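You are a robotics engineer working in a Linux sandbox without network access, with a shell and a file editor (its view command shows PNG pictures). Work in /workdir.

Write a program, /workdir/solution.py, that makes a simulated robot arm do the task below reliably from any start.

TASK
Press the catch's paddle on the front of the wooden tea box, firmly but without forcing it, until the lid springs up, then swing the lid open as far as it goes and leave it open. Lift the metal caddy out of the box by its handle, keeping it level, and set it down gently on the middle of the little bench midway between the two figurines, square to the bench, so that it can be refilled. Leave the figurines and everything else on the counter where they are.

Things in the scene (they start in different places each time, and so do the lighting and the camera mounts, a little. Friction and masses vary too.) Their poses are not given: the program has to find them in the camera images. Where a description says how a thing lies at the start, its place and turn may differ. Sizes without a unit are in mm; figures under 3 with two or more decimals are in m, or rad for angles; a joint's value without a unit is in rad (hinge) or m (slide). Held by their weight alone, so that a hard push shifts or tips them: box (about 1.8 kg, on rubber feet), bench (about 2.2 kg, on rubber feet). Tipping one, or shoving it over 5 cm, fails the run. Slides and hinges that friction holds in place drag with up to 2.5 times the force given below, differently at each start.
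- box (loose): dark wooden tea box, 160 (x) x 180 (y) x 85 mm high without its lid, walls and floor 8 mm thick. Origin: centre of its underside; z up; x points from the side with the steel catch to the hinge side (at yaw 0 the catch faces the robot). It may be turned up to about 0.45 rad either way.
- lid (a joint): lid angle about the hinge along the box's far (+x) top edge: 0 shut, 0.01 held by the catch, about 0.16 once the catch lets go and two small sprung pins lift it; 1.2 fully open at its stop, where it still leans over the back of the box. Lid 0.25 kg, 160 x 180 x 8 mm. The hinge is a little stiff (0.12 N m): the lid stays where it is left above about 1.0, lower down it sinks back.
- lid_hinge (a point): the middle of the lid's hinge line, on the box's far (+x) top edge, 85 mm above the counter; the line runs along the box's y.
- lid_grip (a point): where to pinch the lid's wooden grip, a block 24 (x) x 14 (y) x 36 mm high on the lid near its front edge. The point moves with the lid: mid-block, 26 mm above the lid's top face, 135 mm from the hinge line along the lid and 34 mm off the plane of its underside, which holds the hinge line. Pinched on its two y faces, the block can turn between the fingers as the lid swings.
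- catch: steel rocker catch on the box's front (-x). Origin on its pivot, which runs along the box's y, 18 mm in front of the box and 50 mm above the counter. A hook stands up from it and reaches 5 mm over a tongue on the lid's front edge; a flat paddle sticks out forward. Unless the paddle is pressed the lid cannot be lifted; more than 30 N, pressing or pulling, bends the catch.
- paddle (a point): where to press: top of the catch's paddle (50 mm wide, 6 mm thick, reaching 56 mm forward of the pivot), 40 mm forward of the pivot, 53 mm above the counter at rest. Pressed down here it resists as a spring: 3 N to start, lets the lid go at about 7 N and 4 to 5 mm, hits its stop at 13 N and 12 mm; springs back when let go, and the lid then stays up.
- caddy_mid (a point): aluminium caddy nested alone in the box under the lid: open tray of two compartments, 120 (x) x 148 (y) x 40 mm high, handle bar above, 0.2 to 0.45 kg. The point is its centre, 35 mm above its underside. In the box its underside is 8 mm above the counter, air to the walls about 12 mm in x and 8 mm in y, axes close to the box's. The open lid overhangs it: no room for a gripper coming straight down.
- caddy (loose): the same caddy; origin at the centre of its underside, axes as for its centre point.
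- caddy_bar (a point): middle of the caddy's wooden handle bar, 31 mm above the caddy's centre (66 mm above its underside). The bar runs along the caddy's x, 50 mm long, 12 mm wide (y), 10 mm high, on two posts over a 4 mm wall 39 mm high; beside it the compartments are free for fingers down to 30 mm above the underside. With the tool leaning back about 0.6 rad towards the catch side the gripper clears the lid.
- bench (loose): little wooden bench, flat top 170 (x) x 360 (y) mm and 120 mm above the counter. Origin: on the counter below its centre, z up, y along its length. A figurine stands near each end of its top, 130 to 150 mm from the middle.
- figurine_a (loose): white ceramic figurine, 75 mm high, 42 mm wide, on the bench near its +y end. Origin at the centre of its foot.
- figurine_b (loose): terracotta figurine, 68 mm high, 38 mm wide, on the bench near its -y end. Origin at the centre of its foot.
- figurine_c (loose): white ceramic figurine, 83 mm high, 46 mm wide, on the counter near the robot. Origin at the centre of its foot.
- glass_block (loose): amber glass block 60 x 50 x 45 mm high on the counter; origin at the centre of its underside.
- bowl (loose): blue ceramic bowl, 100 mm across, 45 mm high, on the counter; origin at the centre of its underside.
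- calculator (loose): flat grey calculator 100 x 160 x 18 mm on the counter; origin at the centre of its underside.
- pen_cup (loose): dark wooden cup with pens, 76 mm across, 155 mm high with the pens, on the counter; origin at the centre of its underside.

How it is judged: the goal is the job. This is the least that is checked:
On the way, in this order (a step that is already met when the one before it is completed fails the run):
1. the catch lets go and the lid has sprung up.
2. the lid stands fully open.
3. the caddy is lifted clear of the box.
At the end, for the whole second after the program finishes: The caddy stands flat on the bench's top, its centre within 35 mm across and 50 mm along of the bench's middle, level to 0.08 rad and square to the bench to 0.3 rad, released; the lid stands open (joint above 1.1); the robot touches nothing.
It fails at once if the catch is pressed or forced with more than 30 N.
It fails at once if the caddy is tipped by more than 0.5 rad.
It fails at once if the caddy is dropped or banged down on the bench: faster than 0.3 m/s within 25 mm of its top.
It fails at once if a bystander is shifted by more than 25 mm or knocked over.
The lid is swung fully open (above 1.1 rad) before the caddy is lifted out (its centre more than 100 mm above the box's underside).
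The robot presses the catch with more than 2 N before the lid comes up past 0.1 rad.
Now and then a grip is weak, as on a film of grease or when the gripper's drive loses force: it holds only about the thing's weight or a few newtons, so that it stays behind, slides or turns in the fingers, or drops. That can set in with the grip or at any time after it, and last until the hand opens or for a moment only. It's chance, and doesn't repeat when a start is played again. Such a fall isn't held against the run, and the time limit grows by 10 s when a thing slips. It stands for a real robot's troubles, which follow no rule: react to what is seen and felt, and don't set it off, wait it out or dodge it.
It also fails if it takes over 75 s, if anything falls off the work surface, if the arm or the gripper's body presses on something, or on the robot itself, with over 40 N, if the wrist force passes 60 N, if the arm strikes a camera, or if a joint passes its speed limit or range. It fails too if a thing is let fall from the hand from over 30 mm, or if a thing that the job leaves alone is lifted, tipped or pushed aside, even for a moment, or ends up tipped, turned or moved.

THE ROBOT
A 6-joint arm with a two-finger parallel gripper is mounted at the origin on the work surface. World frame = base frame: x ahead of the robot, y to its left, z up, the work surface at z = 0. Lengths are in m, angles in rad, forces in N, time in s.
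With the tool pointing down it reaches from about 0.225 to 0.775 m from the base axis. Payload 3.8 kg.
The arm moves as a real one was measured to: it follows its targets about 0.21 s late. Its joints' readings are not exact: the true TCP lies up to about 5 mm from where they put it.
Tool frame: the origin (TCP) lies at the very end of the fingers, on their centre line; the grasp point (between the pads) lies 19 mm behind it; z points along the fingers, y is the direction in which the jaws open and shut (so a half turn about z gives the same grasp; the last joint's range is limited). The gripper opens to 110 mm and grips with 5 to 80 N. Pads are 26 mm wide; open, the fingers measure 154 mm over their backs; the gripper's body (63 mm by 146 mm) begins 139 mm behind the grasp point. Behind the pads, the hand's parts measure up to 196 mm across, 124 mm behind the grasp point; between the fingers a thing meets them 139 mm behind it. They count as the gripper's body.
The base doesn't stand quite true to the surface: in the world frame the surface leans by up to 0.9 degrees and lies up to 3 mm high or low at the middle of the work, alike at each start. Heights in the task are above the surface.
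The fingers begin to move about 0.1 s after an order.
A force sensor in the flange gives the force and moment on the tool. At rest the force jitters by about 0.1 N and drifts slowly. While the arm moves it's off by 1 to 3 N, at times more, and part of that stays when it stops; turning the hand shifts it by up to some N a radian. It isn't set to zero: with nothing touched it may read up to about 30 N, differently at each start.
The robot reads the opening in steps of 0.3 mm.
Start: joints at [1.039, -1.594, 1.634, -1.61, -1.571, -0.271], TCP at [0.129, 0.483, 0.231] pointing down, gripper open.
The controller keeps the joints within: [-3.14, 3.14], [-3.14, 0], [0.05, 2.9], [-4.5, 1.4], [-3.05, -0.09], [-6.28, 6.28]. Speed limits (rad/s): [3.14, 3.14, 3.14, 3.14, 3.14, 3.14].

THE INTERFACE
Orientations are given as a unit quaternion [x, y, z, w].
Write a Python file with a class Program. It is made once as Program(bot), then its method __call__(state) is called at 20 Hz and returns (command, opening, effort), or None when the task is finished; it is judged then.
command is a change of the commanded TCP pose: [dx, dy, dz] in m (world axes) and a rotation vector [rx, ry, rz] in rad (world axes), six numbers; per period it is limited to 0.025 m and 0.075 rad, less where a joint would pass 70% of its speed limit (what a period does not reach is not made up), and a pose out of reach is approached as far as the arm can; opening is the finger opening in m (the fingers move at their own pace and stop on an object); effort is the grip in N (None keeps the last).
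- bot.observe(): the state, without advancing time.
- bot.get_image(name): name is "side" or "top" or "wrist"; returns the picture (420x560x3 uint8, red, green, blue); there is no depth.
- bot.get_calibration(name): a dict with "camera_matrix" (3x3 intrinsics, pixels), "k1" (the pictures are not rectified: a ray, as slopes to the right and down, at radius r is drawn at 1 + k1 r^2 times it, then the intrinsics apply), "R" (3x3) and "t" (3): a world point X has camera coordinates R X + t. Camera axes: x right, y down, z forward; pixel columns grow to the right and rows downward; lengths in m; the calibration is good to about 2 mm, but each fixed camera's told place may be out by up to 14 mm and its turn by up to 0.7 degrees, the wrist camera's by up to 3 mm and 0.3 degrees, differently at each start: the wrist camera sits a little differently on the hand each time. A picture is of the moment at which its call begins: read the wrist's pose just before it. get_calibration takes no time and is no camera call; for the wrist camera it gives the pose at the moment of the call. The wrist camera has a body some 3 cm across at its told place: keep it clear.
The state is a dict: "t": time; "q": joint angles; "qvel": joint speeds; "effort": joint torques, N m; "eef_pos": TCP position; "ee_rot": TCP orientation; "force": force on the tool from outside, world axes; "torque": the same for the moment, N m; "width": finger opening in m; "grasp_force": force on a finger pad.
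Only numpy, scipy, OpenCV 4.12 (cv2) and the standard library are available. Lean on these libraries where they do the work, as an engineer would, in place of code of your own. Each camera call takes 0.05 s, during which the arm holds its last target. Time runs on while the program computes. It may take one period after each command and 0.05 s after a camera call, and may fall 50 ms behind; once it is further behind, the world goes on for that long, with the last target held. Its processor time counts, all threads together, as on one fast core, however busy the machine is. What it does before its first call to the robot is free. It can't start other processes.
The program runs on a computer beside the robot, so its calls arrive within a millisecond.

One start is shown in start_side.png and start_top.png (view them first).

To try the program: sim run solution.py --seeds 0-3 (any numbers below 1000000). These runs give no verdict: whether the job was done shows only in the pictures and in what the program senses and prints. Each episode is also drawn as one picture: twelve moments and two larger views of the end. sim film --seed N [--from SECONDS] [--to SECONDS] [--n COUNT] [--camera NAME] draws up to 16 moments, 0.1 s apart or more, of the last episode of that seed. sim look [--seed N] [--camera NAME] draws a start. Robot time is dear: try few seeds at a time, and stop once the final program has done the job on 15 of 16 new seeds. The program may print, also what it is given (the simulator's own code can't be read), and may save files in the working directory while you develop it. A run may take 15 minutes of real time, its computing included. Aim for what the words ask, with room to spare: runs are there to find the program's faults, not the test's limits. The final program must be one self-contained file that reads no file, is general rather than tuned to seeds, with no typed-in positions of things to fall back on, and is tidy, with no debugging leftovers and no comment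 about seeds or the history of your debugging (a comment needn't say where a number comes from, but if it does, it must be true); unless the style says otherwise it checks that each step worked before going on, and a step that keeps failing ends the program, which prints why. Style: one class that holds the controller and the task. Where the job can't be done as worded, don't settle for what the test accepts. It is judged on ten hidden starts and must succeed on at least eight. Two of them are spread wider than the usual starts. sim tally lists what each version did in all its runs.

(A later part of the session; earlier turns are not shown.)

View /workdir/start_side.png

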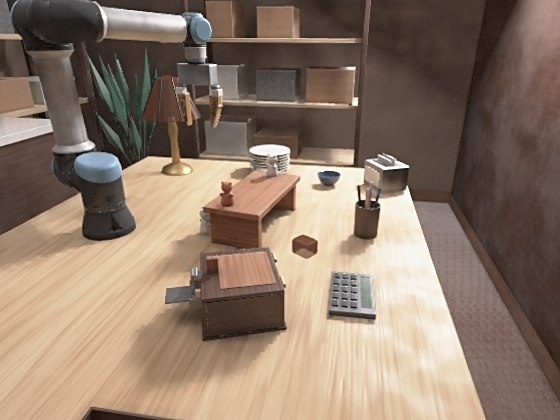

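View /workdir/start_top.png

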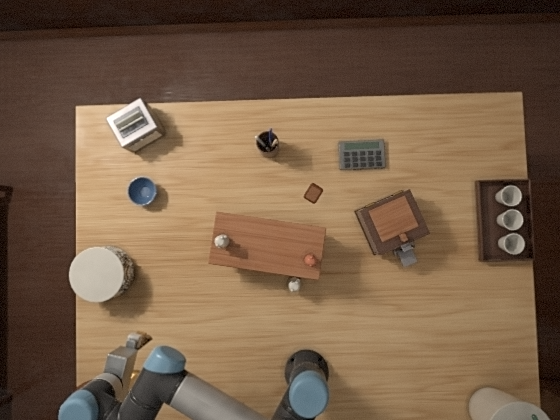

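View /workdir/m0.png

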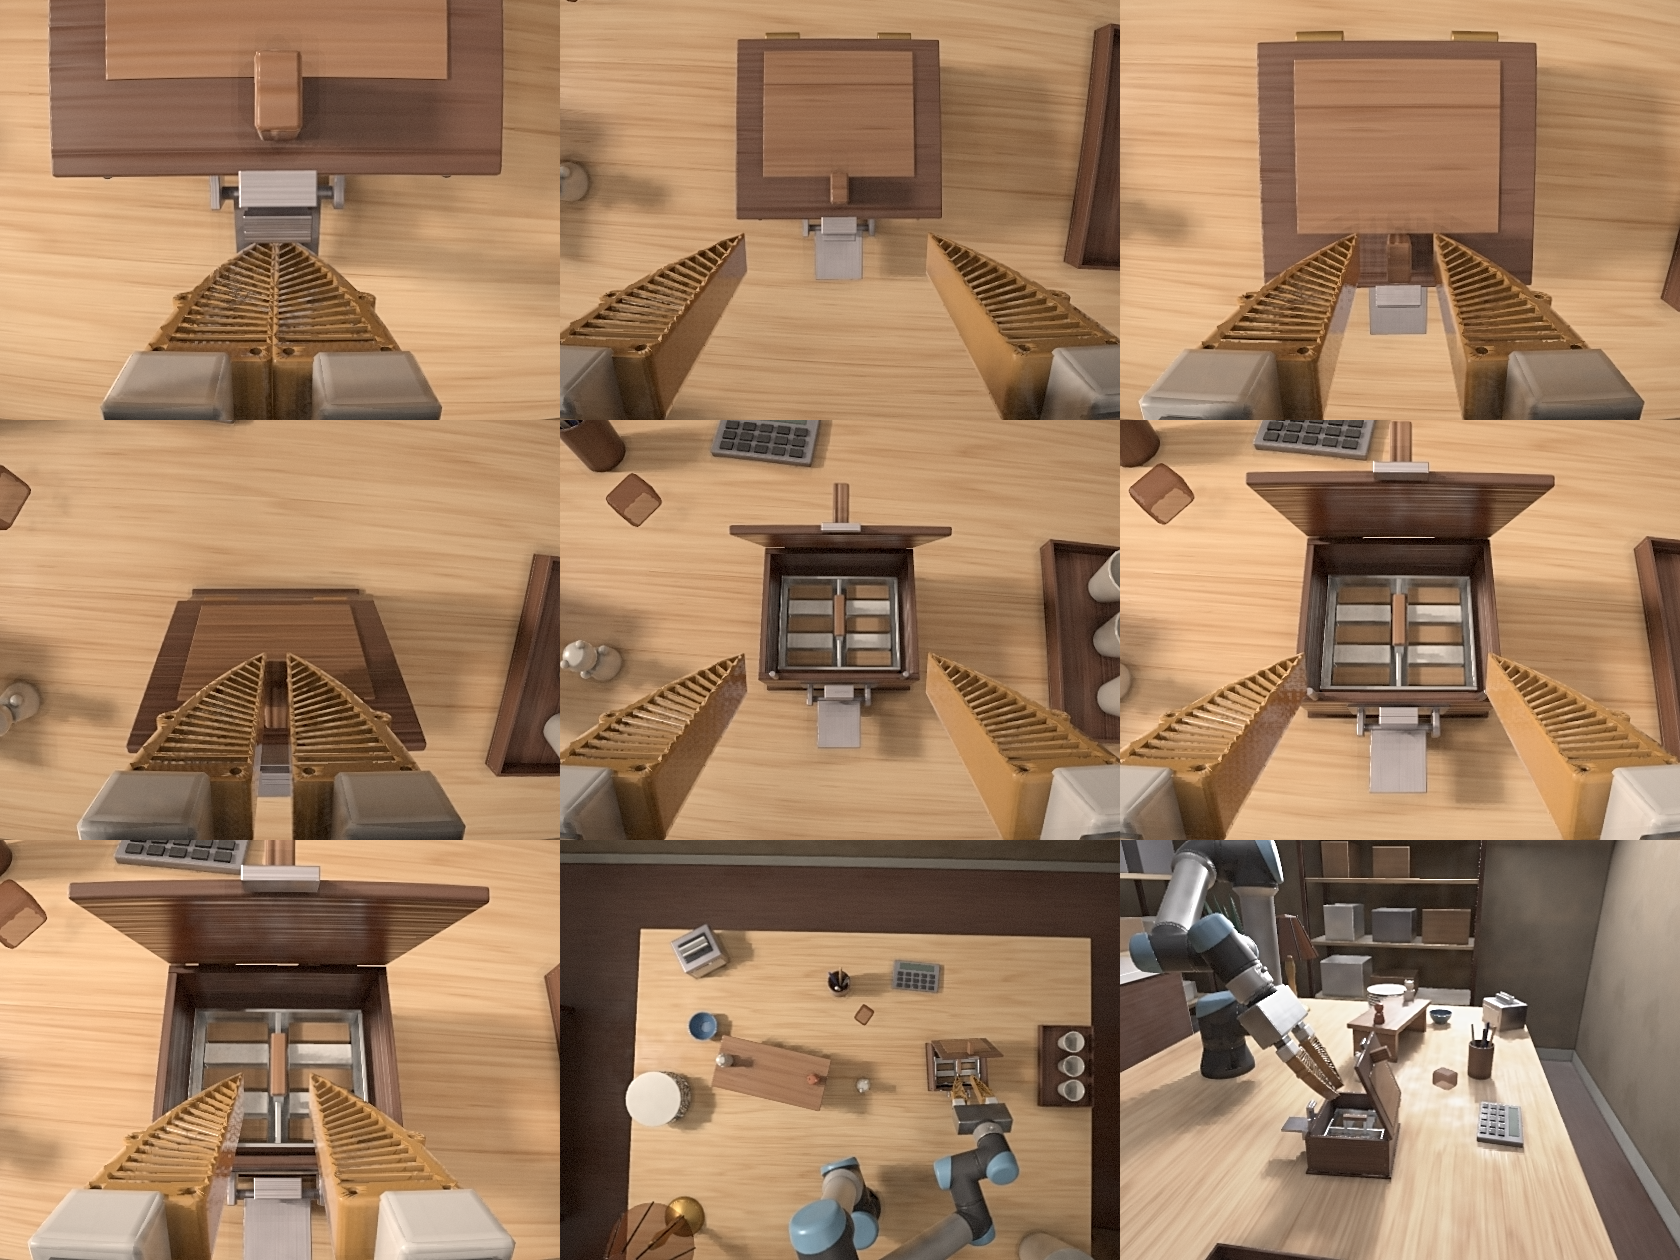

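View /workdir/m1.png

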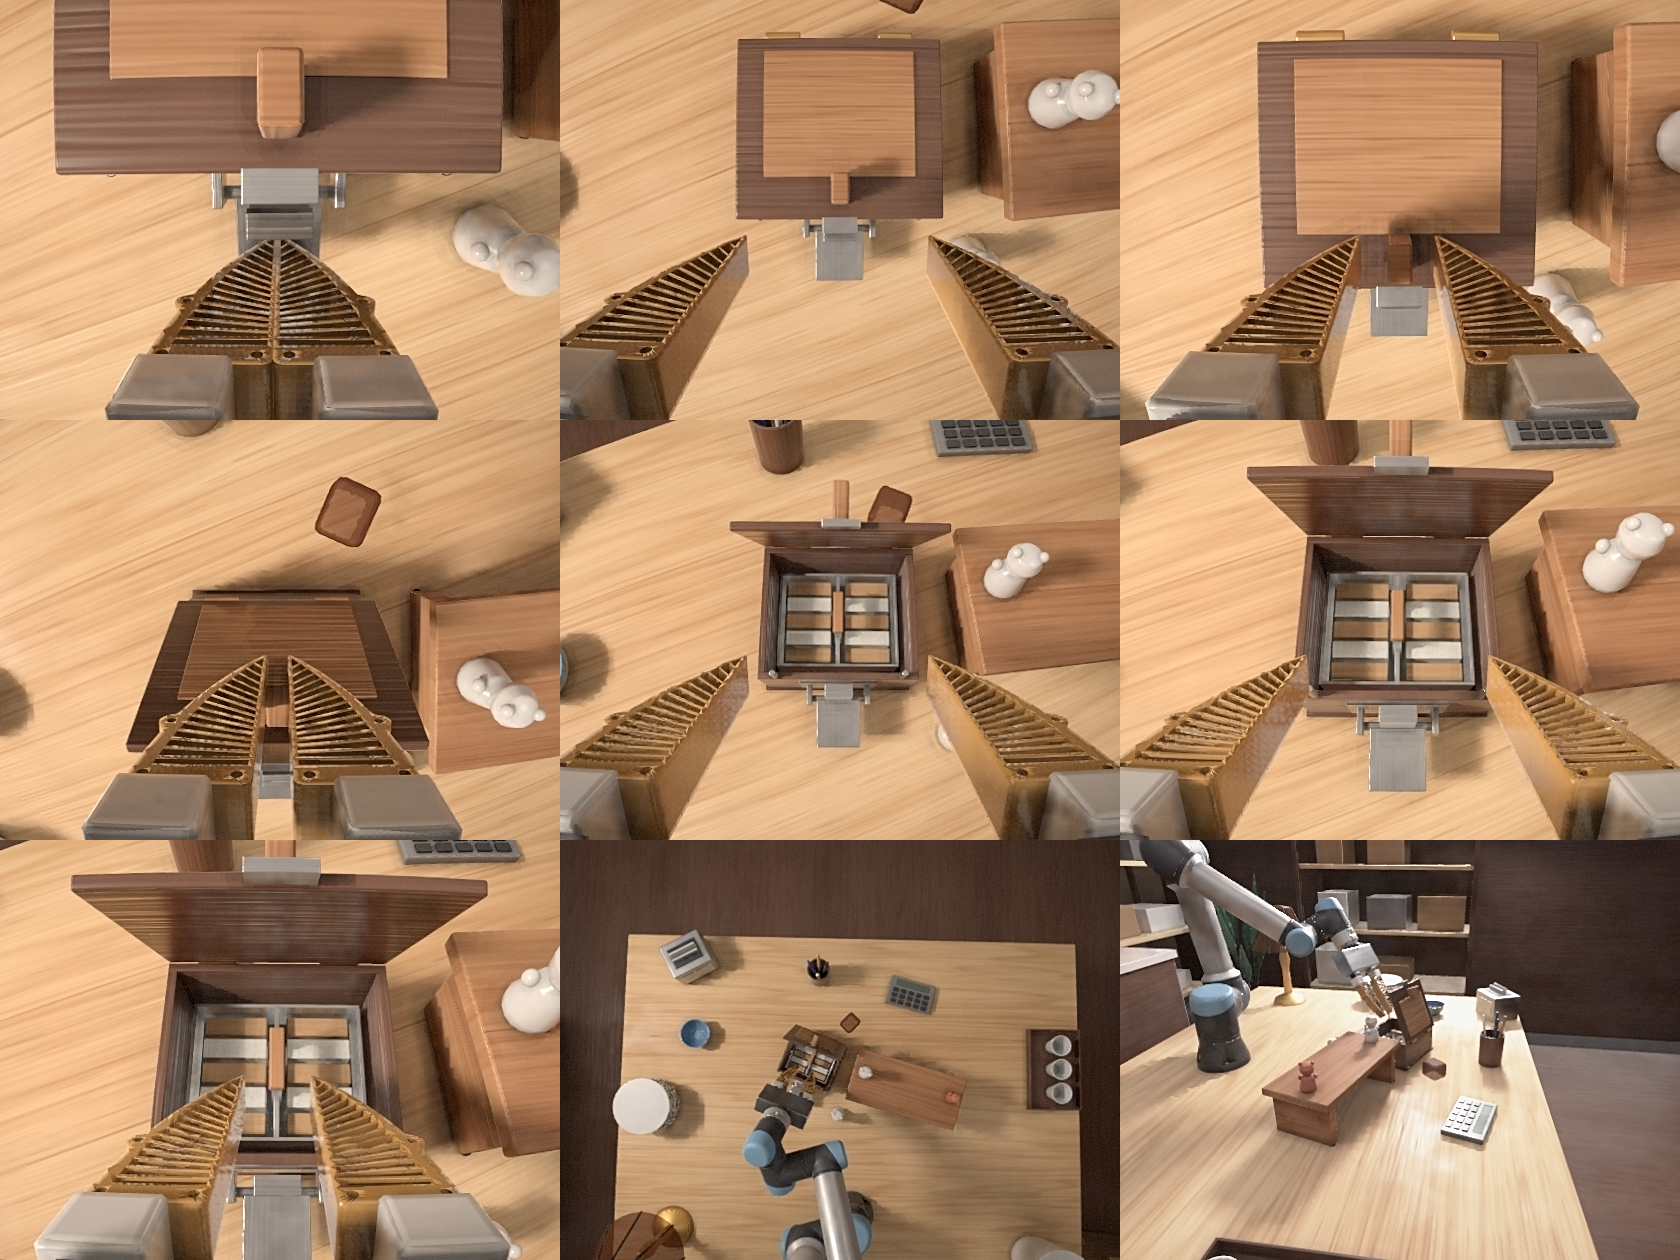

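```bash
cd /workdir; cat vis.py models.py > vm.py; cat > t2.py <<'E'
from vm import *
import pickle,glob,time
np.set_printoptions(precision=4,suppress=True,linewidth=150)
def caddy(t=.003):
    return np.vstack([rectangle(-.06,.06,-.074,.074,.04),rectangle(-.06+t,.06-t,-.074+t,.074-t,.04),rectangle(-.025,.025,-.006,.006,.071)])
out=[]
for f in sorted(glob.glob('data/p2_*')):
    box,bench,s,log=pickle.load(open(f,'rb'))
    V=[make_view(x[1],x[2]) for x in s]
    print(box)
    print('sprung',fit([V[3]],lambda p:place(box,pitched(np.vstack([LID_OUTLINE,LID_INLAY]),p[0],HINGE)),[.16],[.1]))
    for i in (6,7,8):
        print('open',fit([V[i]],lambda p:place(box,pitched(np.vstack([LID_UNDERSIDE,LID_OUTLINE[[3]]]),p[0],HINGE)),[1.2],[.1]))
        c,sc=search(V[i],caddy(),box[:3]+[0,0,.008],(.02,.02),box[3]+np.arange(-.12,.13,.02),.001);
        p,q=fit([V[i]],lambda p:place(p,caddy(p[4])),np.r_[c,.003],[.005,.005,.002,.05,.001],(3,2));print(c-box,sc,p[:4]-box,p[4],q)
        if i==7:
            im=cv2.resize(s[i][2][...,::-1],None,fx=3,fy=3,interpolation=cv2.INTER_CUBIC);o=im.copy()
            E=np.vstack([place(p,caddy(p[4])),place(box,pitched(np.vstack([LID_UNDERSIDE,LID_OUTLINE[[3]]]),1.2,HINGE)),place(box,rectangle(-.08,.08,-.09,.09,.085))])
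            for u in project(V[i],edge_points(E,point_counts(E))[0]): cv2.circle(im,np.rint(u*3+1).astype(int),1,(0,255,0))
            out.append(np.hstack([o[100:950,350:1330],im[100:950,350:1330]]))
cv2.imwrite('m.png',np.vstack(out))
E
python3 t2.py
```

View /workdir/m.png

```text
[ 0.4979 -0.3188 -0.0025  0.0724]
sprung (array([0.1408]), np.float64(0.9137055837563451))
open (array([1.1785]), np.float64(0.7017543859649122))
[-0.003  0.001  0.008  0.   ] 0.8389104120560472 [-0.0049  0.0001  0.0144 -0.0052] -2.6230292803262347e-05 0.9701492537313433
open (array([1.1793]), np.float64(0.43859649122807015))
[-0.004  0.     0.008  0.   ] 0.8014948197192298 [-0.0053 -0.0004  0.0128 -0.0041] -3.927796894144814e-05 0.9603960396039604
open (array([1.1784]), np.float64(0.4298245614035088))
[-0.003  0.     0.008  0.   ] 0.5781415607335216 [-0.0047  0.0002  0.0121 -0.0062] 0.0034335679168847107 0.7910447761194029
[ 0.5222  0.1425  0.0008 -0.3712]
sprung (array([0.1503]), np.float64(0.8492462311557789))
open (array([1.1992]), np.float64(0.5789473684210527))
[0.001 0.002 0.008 0.   ] 0.784825920651797 [ 0.0004  0.0018  0.0116 -0.004 ] -6.322642142846138e-05 0.9545454545454546
open (array([1.2011]), np.float64(0.40350877192982454))
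[0.002 0.002 0.008 0.   ] 0.7709614099496053 [ 0.0004  0.0016  0.0117 -0.0054] 0.00031912118175225665 0.8080808080808081
open (array([1.195]), np.float64(0.45614035087719296))
[ 0.002  0.002  0.008 -0.02 ] 0.5903276046388384 [ 0.0009  0.0016  0.0115 -0.0099] 0.002982696454538973 0.7185929648241206
```

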